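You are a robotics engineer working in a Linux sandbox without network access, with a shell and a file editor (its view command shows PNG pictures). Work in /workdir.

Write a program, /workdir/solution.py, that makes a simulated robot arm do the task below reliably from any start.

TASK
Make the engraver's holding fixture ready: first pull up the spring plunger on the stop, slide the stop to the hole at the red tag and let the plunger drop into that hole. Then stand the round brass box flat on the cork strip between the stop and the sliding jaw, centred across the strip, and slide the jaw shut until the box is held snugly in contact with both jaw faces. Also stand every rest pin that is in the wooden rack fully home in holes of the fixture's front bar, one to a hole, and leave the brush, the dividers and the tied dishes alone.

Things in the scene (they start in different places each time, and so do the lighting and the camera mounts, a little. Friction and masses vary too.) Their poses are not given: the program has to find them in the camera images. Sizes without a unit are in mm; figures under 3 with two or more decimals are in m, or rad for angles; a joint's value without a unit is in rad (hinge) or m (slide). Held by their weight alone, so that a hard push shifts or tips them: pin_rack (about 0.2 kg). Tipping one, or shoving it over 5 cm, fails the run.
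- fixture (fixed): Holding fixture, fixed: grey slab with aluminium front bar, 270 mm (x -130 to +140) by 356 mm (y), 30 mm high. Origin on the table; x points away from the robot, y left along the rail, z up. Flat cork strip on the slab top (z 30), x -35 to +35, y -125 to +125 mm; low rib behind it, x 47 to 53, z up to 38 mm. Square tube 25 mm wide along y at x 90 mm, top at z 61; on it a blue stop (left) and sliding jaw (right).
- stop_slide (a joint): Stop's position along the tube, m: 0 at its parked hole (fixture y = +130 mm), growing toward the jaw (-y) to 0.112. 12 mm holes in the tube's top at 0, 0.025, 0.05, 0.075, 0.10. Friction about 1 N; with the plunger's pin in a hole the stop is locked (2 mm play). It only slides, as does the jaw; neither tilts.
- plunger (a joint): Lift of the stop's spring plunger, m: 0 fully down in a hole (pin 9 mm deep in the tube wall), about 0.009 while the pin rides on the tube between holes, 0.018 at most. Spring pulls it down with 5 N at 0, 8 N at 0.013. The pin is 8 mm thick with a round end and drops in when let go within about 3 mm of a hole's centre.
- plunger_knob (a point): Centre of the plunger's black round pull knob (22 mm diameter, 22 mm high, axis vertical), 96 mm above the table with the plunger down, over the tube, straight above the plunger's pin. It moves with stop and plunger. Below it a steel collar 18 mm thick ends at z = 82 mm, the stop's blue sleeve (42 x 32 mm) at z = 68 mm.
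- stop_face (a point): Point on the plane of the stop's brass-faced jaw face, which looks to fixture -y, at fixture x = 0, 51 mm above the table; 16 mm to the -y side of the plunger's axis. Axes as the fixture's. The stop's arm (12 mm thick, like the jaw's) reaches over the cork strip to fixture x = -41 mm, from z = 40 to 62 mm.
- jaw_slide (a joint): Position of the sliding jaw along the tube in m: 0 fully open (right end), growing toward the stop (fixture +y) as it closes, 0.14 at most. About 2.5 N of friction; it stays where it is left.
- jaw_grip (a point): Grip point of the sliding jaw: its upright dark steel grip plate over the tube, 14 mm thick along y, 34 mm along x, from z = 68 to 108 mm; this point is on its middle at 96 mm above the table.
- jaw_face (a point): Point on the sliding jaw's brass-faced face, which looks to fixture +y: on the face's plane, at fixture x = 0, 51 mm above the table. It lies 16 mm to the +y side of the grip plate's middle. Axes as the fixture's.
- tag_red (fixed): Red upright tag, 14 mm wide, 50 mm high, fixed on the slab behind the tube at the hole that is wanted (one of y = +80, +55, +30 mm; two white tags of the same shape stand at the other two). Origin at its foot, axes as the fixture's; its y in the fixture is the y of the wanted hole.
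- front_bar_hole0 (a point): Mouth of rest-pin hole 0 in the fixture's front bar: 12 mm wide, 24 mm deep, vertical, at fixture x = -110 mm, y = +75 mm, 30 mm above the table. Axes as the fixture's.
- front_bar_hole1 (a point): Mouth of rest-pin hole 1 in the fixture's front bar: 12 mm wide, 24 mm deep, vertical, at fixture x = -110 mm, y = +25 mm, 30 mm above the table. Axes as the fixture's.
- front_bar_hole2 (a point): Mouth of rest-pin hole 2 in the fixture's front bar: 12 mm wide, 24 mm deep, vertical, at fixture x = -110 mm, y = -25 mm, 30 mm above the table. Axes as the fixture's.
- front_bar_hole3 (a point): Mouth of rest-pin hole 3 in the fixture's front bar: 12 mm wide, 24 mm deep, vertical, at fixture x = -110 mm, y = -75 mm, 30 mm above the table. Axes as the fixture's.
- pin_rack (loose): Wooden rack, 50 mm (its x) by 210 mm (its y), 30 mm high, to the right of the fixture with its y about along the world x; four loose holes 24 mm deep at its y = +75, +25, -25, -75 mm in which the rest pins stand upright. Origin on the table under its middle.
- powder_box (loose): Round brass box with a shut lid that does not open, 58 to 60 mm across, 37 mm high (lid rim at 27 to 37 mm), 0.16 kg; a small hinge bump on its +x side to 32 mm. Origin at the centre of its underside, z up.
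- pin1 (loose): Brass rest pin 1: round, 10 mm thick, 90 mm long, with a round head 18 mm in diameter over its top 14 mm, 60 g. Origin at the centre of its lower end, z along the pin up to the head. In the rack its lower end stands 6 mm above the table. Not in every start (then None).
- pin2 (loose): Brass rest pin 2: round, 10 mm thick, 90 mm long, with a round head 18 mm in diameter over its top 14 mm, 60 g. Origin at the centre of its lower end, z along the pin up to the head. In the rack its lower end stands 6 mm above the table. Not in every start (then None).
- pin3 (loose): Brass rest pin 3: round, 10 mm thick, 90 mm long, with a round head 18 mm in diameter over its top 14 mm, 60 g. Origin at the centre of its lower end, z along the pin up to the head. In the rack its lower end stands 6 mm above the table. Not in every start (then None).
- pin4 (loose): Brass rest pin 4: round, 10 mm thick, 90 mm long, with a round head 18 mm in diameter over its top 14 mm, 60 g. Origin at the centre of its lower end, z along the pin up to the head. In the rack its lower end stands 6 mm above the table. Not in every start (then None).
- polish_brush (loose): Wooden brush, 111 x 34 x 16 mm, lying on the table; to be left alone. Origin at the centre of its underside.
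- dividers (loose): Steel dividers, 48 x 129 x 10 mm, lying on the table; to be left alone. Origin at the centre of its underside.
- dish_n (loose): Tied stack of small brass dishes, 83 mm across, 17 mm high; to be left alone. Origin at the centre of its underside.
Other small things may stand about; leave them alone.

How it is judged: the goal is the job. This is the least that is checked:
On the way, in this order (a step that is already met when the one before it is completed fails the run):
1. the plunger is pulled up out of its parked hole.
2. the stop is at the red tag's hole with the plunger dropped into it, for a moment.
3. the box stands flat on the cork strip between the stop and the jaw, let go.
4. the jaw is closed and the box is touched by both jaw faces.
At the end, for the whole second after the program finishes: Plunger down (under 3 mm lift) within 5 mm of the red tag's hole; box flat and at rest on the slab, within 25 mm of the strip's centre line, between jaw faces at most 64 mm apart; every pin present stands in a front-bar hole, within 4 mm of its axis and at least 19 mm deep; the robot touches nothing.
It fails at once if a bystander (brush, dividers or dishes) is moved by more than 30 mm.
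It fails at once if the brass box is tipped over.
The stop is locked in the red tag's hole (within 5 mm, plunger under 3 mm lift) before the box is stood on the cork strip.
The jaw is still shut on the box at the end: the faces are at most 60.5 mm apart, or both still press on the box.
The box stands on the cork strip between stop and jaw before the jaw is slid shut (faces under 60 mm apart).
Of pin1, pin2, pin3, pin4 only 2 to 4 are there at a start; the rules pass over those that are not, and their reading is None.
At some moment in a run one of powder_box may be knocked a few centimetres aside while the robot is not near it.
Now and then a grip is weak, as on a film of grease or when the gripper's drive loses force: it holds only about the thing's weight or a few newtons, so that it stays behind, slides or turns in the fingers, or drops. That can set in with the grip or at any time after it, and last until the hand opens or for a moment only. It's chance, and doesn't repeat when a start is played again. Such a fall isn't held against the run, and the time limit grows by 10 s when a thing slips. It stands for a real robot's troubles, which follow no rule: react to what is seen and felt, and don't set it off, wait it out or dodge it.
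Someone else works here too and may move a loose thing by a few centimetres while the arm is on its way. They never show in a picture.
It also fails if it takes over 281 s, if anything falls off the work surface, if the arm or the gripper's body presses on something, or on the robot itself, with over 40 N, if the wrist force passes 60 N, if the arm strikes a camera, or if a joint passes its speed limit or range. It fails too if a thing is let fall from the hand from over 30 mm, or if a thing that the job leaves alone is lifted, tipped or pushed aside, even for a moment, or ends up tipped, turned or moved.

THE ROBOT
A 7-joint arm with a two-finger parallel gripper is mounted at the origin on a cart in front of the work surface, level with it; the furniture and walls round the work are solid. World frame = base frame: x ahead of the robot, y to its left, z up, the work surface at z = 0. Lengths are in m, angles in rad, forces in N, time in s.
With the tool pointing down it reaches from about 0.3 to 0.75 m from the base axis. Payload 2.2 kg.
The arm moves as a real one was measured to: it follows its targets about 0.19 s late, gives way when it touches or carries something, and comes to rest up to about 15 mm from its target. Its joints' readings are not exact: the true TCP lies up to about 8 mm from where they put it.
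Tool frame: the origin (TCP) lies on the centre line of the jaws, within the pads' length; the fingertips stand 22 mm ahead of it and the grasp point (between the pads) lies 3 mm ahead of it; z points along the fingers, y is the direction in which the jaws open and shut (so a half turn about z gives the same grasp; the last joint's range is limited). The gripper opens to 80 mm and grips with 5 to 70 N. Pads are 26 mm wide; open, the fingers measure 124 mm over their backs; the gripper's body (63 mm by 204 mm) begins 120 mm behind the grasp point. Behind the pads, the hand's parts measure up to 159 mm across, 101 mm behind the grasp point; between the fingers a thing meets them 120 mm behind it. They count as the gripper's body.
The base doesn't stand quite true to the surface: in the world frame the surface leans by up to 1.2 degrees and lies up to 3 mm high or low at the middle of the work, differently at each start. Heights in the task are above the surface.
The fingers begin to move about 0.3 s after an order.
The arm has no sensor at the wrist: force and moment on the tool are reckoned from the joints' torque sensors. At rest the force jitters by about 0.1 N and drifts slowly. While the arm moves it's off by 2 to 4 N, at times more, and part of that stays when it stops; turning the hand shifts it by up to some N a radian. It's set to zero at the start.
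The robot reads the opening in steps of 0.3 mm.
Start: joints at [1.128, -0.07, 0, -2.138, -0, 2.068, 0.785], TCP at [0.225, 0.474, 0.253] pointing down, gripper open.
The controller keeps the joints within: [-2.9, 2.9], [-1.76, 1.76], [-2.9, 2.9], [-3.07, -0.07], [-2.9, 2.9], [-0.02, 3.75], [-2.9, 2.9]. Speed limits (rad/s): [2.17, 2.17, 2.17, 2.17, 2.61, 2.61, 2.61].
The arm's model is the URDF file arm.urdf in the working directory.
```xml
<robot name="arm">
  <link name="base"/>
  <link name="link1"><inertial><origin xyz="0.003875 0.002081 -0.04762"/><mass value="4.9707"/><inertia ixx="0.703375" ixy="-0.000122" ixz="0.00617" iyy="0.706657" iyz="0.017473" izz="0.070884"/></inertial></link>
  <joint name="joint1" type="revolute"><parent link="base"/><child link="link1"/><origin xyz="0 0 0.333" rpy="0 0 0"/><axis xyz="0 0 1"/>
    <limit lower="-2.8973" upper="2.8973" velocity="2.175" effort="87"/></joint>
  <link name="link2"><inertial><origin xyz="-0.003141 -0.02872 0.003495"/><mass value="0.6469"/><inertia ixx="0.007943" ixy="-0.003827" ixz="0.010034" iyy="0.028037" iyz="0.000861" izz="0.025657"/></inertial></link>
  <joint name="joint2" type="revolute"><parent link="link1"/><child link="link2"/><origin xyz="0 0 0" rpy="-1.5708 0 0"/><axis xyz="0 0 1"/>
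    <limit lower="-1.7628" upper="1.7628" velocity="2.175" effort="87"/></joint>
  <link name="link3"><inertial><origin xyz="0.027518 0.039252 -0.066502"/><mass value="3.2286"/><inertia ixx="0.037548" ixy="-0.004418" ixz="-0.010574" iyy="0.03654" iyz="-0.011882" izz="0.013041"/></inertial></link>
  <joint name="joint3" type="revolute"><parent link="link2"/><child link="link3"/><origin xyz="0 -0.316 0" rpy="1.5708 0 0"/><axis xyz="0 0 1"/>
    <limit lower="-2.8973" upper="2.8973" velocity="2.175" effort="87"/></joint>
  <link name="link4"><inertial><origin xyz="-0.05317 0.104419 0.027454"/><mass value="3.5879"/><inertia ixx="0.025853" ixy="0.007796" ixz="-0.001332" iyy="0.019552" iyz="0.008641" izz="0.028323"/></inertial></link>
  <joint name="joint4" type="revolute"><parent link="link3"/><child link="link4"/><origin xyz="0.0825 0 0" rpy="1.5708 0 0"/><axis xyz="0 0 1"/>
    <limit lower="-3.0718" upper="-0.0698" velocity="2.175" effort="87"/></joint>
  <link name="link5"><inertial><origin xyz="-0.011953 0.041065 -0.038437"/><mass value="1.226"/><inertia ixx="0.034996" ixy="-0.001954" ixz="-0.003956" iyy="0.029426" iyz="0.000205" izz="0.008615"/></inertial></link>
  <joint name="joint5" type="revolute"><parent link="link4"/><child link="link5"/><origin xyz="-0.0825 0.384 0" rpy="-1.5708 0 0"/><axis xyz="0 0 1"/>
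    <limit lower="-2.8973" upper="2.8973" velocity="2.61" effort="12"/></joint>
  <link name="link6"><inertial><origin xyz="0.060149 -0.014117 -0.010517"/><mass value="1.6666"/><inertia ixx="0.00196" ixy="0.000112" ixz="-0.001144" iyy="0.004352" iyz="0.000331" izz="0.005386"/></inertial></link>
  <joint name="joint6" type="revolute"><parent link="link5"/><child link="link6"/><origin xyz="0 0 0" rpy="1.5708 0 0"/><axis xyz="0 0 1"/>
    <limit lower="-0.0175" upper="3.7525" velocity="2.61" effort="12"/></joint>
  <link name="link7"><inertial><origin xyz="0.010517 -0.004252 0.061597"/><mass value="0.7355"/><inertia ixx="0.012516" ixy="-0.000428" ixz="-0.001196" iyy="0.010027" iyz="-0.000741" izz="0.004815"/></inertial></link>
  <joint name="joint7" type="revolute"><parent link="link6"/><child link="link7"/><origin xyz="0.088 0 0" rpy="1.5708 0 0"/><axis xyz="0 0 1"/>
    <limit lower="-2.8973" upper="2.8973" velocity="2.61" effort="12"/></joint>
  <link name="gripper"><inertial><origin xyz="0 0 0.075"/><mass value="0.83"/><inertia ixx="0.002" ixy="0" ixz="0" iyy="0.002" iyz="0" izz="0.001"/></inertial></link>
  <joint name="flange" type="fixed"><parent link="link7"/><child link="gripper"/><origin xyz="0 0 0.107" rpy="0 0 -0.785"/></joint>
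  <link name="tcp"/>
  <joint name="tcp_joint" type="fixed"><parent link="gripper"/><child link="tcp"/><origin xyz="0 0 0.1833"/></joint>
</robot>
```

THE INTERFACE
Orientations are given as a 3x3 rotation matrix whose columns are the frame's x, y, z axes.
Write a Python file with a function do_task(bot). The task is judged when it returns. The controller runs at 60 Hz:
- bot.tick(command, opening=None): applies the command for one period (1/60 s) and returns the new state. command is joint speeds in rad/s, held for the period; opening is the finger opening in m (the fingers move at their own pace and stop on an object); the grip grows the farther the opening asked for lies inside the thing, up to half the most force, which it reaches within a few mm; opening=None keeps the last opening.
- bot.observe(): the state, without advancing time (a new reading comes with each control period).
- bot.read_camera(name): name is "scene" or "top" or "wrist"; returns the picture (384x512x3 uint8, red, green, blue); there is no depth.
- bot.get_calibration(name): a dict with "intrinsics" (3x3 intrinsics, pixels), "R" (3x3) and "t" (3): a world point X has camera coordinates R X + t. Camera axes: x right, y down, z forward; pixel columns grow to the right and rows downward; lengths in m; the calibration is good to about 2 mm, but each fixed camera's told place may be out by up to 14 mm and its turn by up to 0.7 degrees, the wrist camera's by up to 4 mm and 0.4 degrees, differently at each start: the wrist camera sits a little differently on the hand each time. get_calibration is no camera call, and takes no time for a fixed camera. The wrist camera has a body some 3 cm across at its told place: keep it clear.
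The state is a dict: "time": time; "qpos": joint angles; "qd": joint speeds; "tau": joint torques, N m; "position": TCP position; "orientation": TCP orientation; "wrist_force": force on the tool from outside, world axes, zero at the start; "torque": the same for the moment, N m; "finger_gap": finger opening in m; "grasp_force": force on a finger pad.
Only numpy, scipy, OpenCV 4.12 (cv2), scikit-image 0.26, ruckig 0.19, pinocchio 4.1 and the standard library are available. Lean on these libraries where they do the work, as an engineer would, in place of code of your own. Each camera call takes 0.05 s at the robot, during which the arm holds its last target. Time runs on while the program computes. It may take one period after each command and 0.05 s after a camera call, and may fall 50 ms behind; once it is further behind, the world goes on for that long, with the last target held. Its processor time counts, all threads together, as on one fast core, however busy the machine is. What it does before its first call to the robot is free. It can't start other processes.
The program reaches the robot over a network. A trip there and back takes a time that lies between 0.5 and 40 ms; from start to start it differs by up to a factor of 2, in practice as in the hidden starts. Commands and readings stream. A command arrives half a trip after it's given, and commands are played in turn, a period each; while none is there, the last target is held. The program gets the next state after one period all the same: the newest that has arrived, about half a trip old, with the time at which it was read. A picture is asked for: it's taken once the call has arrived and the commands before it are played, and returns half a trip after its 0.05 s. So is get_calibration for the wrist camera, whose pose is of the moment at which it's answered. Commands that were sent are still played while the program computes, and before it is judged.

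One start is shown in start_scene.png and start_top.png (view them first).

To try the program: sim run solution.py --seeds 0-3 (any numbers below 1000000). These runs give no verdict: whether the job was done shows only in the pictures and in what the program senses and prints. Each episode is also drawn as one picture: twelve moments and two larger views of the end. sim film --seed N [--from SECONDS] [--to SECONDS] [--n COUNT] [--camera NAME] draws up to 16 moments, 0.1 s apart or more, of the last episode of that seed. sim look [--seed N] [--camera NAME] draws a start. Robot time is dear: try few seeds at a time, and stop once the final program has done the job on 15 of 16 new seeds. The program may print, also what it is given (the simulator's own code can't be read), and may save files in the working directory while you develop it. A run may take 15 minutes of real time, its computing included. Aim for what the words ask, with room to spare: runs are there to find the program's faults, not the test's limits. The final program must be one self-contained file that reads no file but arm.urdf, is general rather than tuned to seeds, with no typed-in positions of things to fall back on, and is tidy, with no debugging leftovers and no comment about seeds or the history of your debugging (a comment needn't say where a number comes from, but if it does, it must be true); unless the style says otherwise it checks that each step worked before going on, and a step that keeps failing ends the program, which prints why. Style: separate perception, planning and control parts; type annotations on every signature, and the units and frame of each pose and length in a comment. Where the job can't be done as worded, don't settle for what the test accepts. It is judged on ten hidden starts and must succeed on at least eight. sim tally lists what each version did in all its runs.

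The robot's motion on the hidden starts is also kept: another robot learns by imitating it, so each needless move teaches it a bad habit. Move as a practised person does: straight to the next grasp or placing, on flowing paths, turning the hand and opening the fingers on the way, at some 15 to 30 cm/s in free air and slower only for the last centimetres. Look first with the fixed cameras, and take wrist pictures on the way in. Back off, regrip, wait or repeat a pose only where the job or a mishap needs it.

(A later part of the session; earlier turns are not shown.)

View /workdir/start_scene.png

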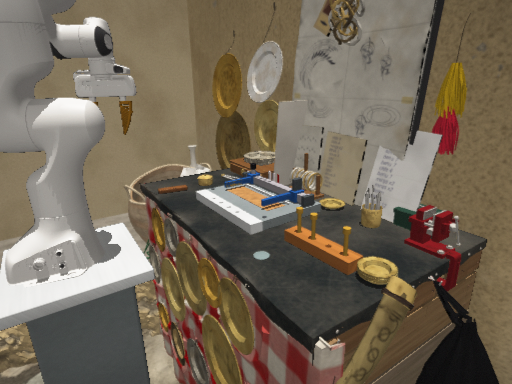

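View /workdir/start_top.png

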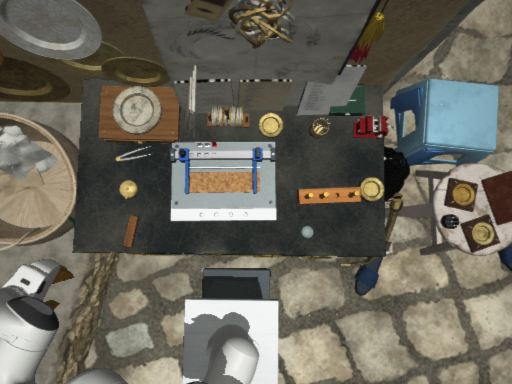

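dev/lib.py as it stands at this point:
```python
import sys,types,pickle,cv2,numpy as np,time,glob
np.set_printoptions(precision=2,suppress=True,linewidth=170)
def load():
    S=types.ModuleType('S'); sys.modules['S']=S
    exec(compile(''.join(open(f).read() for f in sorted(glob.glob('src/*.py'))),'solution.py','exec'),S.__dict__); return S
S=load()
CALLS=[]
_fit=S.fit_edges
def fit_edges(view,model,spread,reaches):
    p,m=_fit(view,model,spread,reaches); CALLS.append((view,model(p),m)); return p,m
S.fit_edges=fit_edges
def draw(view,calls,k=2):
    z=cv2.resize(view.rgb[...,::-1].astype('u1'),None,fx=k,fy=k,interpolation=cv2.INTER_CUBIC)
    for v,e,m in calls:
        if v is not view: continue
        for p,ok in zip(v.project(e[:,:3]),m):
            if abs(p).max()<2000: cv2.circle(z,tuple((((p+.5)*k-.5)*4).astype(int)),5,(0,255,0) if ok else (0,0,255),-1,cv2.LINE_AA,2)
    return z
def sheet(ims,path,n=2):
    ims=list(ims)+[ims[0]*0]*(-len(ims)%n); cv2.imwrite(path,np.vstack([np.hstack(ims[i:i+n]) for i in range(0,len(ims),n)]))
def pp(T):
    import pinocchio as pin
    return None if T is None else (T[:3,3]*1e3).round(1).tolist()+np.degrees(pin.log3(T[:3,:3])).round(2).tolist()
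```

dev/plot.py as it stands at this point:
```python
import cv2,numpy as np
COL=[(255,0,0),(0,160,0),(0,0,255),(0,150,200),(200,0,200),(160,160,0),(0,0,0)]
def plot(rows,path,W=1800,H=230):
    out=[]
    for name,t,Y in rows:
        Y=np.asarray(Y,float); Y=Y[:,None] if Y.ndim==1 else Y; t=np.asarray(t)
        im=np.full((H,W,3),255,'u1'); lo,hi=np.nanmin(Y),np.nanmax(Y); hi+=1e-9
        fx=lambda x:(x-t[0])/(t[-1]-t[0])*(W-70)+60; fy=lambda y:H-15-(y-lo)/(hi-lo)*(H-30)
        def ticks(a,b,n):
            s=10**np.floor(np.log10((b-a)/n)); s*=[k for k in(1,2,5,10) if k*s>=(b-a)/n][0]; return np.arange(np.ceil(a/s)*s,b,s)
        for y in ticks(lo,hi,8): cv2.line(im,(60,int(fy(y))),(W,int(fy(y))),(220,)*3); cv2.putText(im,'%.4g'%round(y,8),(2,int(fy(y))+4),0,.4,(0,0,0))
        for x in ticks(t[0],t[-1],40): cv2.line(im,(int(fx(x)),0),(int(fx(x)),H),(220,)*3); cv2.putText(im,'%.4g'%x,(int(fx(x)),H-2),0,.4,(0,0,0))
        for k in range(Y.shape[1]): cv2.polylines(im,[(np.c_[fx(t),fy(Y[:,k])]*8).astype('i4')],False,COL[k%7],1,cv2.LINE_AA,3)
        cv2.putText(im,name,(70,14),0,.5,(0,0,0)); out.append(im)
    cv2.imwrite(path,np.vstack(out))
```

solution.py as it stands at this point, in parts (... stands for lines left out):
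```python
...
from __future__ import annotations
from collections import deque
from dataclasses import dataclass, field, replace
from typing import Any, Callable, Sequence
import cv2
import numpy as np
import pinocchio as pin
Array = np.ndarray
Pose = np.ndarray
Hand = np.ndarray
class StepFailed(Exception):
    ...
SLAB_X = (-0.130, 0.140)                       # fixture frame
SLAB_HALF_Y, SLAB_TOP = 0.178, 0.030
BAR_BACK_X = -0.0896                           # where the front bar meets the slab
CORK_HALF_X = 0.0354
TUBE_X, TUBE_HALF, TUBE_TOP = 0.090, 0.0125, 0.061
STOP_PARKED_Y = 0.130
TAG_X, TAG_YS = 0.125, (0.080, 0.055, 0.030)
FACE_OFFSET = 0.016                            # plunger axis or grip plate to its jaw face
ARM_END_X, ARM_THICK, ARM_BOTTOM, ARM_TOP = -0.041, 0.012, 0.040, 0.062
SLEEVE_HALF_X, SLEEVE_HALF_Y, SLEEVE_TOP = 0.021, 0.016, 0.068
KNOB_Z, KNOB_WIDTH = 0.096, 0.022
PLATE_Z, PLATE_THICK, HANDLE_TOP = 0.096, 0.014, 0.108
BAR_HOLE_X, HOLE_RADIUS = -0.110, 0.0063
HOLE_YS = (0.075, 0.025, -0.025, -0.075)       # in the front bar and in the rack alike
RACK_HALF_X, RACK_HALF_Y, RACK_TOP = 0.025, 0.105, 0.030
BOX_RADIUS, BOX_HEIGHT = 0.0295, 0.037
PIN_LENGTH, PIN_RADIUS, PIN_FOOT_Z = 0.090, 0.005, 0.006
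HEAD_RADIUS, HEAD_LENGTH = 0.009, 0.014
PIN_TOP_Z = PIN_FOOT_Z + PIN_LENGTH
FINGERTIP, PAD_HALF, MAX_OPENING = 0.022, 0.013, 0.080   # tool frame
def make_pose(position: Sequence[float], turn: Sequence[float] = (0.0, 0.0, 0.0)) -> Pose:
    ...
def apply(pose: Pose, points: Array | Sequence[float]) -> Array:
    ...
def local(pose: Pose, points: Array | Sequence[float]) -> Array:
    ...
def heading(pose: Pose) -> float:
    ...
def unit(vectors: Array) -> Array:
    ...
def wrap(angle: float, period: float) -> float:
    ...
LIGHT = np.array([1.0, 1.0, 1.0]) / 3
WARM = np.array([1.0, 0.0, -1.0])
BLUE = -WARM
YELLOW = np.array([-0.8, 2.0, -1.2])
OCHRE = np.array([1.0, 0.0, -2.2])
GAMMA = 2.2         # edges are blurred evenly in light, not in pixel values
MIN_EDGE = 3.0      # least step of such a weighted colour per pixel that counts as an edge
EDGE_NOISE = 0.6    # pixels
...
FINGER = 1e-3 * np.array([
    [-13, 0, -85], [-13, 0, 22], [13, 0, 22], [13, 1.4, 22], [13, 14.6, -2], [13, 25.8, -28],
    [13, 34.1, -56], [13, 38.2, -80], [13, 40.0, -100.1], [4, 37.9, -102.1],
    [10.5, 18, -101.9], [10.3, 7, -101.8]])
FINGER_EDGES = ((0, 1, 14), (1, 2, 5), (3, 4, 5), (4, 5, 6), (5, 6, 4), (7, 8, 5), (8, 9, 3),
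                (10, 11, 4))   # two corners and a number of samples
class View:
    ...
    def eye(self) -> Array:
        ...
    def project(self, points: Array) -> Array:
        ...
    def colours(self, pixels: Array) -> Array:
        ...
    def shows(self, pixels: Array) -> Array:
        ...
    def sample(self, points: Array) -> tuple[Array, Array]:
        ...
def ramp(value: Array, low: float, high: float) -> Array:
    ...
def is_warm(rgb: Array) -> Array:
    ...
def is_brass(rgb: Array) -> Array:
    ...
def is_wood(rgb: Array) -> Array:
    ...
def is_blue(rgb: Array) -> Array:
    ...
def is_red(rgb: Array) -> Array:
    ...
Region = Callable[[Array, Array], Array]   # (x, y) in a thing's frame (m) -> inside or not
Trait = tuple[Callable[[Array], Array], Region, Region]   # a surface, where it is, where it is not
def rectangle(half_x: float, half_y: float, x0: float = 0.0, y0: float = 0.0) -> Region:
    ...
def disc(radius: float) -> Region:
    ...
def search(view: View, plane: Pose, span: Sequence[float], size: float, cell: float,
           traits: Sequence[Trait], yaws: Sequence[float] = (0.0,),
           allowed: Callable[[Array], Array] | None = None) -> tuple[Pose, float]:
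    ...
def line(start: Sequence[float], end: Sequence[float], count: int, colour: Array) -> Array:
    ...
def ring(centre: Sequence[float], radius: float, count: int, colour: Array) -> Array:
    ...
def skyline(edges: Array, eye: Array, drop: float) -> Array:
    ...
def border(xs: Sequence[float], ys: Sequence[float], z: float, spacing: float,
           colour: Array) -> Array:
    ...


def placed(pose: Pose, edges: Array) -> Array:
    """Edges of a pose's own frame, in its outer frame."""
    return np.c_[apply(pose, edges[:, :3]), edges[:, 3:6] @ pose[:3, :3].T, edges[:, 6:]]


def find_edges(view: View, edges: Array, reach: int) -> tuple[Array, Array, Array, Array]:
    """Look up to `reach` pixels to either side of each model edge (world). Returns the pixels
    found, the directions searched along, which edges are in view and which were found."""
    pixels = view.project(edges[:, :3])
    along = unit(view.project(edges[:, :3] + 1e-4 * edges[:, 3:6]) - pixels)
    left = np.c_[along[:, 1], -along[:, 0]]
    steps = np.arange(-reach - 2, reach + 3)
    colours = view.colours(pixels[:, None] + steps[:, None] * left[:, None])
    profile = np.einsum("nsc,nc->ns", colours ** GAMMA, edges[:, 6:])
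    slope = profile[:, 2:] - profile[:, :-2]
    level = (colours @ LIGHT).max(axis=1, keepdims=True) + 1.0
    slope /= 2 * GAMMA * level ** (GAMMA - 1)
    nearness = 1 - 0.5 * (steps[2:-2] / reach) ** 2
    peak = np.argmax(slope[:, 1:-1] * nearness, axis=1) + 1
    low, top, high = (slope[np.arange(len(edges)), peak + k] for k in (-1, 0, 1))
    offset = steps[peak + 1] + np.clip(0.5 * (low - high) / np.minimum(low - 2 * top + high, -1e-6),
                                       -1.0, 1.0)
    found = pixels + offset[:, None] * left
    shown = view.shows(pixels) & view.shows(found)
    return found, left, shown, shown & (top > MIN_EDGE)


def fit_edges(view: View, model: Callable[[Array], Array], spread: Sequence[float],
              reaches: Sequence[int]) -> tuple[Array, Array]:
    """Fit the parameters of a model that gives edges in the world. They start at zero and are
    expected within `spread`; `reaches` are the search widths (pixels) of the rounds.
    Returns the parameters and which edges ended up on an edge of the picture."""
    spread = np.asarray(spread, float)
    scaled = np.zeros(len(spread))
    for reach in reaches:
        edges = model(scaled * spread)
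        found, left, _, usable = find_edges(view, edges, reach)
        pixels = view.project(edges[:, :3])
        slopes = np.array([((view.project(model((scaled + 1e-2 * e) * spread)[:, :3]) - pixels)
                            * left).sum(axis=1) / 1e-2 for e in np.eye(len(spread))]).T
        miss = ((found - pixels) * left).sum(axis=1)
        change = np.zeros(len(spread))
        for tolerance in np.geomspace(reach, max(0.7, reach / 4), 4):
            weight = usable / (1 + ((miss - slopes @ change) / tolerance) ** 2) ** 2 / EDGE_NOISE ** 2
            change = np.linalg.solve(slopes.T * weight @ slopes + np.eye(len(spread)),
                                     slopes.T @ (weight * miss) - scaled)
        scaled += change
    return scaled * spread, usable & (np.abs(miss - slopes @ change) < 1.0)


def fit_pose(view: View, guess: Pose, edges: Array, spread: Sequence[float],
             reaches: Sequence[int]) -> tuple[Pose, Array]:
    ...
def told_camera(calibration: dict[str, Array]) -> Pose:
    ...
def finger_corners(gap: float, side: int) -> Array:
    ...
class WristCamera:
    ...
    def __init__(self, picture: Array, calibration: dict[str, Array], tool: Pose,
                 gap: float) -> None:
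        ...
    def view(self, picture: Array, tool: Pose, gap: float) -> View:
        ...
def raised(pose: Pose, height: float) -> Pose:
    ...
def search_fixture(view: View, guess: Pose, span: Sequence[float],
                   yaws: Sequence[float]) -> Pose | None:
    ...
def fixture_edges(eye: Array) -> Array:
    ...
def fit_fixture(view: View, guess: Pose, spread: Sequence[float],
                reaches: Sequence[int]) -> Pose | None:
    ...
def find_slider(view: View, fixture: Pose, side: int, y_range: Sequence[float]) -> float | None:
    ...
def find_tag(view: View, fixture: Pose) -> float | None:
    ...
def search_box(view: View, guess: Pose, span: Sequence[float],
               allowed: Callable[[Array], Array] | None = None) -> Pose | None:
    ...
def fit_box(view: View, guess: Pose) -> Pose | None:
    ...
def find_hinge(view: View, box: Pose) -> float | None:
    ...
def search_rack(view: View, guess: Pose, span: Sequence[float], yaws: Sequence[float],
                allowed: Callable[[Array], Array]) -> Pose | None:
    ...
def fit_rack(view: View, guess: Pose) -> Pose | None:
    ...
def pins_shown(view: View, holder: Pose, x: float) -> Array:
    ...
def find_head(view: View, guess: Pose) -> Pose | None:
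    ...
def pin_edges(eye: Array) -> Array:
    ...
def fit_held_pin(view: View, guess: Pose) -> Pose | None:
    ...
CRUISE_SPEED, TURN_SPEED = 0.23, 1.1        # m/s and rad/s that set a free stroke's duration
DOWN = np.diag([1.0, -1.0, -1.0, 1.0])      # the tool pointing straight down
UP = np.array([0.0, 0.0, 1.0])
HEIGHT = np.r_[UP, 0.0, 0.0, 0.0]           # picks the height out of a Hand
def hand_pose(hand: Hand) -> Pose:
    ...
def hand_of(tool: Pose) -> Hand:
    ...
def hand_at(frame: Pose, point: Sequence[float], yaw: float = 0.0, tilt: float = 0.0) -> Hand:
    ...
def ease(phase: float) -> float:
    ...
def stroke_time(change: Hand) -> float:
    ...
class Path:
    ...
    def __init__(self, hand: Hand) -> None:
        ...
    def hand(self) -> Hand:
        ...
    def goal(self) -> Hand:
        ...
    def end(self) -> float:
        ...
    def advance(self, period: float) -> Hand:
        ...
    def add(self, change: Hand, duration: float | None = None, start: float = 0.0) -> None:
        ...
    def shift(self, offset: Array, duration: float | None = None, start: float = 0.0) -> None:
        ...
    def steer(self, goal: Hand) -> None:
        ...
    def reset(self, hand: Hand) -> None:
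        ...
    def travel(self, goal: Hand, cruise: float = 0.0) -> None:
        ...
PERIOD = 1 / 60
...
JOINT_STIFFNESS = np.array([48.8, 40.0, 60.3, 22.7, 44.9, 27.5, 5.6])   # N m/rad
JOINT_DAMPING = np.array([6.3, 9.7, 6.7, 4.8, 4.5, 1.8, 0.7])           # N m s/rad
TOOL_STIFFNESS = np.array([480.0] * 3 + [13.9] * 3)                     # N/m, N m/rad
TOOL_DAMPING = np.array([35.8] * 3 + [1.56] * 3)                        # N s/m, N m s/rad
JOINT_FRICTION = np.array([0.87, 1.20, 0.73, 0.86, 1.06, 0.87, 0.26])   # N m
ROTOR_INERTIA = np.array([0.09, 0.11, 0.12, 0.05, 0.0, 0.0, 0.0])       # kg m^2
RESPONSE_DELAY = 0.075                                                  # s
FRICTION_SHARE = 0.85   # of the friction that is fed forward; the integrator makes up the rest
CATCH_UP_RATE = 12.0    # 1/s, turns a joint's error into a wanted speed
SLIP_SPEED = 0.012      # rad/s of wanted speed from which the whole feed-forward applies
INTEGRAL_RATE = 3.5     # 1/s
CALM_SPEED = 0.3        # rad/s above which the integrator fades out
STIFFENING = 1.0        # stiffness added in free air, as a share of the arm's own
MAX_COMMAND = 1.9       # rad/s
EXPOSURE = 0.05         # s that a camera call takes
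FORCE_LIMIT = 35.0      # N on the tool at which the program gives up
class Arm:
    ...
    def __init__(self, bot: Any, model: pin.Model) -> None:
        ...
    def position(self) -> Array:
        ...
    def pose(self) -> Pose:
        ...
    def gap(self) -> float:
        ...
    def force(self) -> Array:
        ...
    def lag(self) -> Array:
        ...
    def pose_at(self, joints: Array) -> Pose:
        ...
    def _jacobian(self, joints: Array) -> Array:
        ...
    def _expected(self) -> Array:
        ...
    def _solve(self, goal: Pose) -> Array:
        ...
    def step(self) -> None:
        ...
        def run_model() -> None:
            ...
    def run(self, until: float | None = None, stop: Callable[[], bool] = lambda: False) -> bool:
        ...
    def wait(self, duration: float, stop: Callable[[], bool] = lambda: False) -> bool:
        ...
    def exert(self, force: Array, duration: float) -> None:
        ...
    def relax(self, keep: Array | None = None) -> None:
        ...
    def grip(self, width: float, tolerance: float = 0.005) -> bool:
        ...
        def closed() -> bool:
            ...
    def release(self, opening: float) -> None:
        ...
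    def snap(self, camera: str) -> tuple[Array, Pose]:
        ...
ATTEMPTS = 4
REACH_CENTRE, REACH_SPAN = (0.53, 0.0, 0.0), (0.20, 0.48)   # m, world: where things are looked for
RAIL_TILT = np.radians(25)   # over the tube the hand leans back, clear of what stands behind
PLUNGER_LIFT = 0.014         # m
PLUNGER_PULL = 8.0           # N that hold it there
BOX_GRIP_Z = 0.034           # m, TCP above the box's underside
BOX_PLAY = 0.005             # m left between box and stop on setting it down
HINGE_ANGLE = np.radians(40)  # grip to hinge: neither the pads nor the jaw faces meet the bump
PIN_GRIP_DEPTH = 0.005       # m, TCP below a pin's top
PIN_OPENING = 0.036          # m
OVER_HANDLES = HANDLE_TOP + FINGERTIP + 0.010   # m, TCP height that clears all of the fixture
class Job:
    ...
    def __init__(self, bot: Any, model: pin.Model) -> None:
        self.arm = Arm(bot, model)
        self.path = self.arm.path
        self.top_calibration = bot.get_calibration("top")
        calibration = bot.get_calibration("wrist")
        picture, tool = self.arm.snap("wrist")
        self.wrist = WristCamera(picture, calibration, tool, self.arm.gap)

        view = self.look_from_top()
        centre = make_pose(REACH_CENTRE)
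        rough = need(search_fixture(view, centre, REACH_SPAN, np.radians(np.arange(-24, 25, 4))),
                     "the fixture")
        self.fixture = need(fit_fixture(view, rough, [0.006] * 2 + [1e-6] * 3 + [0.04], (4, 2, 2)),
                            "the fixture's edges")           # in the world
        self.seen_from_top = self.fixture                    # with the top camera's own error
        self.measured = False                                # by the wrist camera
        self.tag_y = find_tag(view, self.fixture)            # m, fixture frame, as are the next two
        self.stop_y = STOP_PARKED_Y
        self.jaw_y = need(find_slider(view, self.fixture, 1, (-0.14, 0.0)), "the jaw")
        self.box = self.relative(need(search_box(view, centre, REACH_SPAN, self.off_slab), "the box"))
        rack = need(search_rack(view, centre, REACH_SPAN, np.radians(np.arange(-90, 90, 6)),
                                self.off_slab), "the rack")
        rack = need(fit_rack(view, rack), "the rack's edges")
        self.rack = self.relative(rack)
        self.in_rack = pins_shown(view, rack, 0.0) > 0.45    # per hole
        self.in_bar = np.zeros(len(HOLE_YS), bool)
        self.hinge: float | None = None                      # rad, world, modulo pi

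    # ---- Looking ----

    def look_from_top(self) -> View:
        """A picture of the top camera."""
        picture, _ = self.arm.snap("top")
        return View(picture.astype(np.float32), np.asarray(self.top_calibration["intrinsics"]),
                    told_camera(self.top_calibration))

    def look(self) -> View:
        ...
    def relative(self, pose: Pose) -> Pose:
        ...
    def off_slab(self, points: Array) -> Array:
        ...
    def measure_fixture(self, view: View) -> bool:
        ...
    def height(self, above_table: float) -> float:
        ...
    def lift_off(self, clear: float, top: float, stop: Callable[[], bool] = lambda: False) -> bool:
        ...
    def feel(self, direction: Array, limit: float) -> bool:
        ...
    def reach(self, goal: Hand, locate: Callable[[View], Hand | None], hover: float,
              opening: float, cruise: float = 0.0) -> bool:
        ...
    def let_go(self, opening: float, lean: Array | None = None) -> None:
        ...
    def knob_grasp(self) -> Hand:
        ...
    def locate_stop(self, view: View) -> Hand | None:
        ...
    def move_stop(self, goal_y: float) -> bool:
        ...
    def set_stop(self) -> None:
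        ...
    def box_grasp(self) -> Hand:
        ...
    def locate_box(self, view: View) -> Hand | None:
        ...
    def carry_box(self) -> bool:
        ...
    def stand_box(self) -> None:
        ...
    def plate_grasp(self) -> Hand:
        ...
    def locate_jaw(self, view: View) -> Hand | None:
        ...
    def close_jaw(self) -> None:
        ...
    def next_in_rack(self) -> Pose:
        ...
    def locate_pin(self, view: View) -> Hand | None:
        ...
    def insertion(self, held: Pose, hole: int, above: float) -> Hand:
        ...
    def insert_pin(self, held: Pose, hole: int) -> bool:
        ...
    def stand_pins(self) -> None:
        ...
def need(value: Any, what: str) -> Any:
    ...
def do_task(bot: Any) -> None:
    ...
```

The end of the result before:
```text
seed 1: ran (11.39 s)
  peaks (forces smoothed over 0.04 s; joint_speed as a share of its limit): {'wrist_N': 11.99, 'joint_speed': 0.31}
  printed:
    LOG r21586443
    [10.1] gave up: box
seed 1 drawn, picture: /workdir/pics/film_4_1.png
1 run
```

```bash
cd /workdir; cat > dev/replay.py <<'E'
import sys; sys.path.insert(0,'dev')
from lib import *
from plot import plot
import pinocchio as pin, traceback
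class End(Exception): pass
class Bot:
    def __init__(s,log): s.log=log; s.i=0; s.t=0; s.dev=0
    def nxt(s,k):
        while s.i<len(s.log) and s.log[s.i][0]!=k:
            if k=='tick' and s.log[s.i][0] in('obs','cam'): return s.last
            s.i+=1
        if s.i>=len(s.log): raise End
        s.i+=1; r=s.log[s.i-1][2]
        if k in('tick','obs'): s.last=r; s.t=r['time']
        return r
    def observe(s): return s.nxt('obs')
    def tick(s,c,o=None):
        s.dev+=1
        if s.dev>20000: raise End
        L.append(np.r_[s.t,A.position,A.path.hand[:3],A.lag,A.force,A.gap,A.state['grasp_force']]); return s.nxt('tick')
    def read_camera(s,n): return s.nxt('cam')
    def get_calibration(s,n): return s.nxt('cal')
log=pickle.load(open(f'data/{sys.argv[1]}.pkl','rb')); b=Bot(log); L=[]; V=[]
_i=S.Arm.__init__
def init(s,*a):
    global A; A=s; _i(s,*a)
S.Arm.__init__=init
for nm in('look','look_from_top'):
    def w(f):
        def g(s): v=f(s); V.append((b.t,v)); print('#%d t=%.2f'%(len(V)-1,b.t),'speed %.3f'%np.linalg.norm(A._jacobian(A.state['qpos'])[:3]@A.state['qd'])); return v
        return g
    setattr(S.Job,nm,w(getattr(S.Job,nm)))
for nm in [n for n in dir(S) if n.startswith(('fit_','find_','search_','pins_')) and n not in('fit_edges','fit_pose','find_edges')]:
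    def w(f,nm):
        def g(*a,**k):
            n=len(CALLS); t=time.time(); r=f(*a,**k); t=time.time()-t
            print('     ',nm,pp(r) if getattr(r,'shape',0)==(4,4) else r,*(['%d/%d'%(CALLS[-1][2].sum(),CALLS[-1][0].shows(CALLS[-1][0].project(CALLS[-1][1][:,:3])).sum())] if len(CALLS)>n else []),'%dms'%(t*1e3)); return r
        return g
    setattr(S,nm,w(getattr(S,nm),nm))
np.set_printoptions(precision=4)
try: S.do_task(b)
except End: print('log ended')
except Exception: traceback.print_exc()
t0,t1=(float(sys.argv[2]),float(sys.argv[3])) if len(sys.argv)>3 else (0,1e3)
ims=[]
for i,(t,v) in enumerate(V):
    if t0<=t<=t1: z=draw(v,CALLS,1.25); cv2.putText(z,'#%d %.1f'%(i,t),(5,20),0,.7,(255,255,0),2); ims.append(z)
for k in range(0,len(ims),12): sheet(ims[k:k+12],'v%d.png'%(k//12),3)
L=np.array(L); L=L[(L[:,0]>=t0)&(L[:,0]<=t1)]; L=L[np.r_[True,np.diff(L[:,0])>0]]; t=L[:,0]
plot([('z',t,L[:,[3,6]]*1e3),('speed',t,np.linalg.norm(np.gradient(L[:,1:4],t,axis=0),axis=1)),('lag',t,np.clip(L[:,7:10]*1e3,-6,6)),('force',t,L[:,10:13]),('gap,grip',t,L[:,13:15]*[1e3,1])],'p.png')
E
python dev/replay.py r21586443
```

View /workdir/v0.png

View /workdir/p.png

```text
#0 t=0.10 speed 0.001
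      search_fixture [535.0, 0.0, 0.0, 0.0, 0.0, 0.0] 37ms
      fit_fixture [536.6, -0.1, -0.0, 0.0, 0.0, -1.08] 254/264 5ms
      find_tag 0.08 0ms
      find_slider -0.12683268067720835 27/27 3ms
      search_box [500.0, 375.0, 0.0, 0.0, 0.0, 0.0] 11ms
      search_rack [535.0, -305.0, 0.0, 0.0, -0.0, -6.0] 21ms
      fit_rack [534.9, -306.7, -0.4, 0.0, 0.0, -5.81] 103/104 3ms
      pins_shown [0.931  0.9453 0.8913 0.8694] 0ms
#1 t=2.12 speed 0.288
      search_fixture [556.2, -25.4, -0.0, 0.0, 0.0, -1.08] 9ms
      fit_fixture [555.3, -25.4, 4.5, -0.48, 0.94, -1.0] 86/91 8ms
      find_tag 0.08 0ms
      find_slider 0.13364552694653034 25/25 4ms
#2 t=2.67 speed 0.202
      fit_fixture [552.4, -19.4, 3.2, -0.58, 1.08, -0.58] 63/68 7ms
      find_tag 0.08 0ms
      find_slider 0.13011841873670002 43/54 4ms
#3 t=6.94 speed 0.119
      fit_fixture [550.8, -19.1, 3.1, -0.52, 1.29, -0.43] 50/63 7ms
      find_tag 0.08 0ms
      find_slider 0.07866426524502729 26/44 4ms
#4 t=8.03 speed 0.323
      search_box [512.9, 361.5, 0.5, -0.5, 1.29, 0.65] 1ms
      fit_box [517.6, 356.3, 0.4, -0.5, 1.29, 0.65] 25/60 3ms
      find_hinge 0.2729923166783416 0ms
#5 t=8.57 speed 0.173
      search_box [517.5, 362.3, 0.3, -0.5, 1.29, 0.65] 2ms
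      fit_box [516.1, 361.9, -0.1, -0.5, 1.29, 0.65] 19/59 3ms
gave up: box
```

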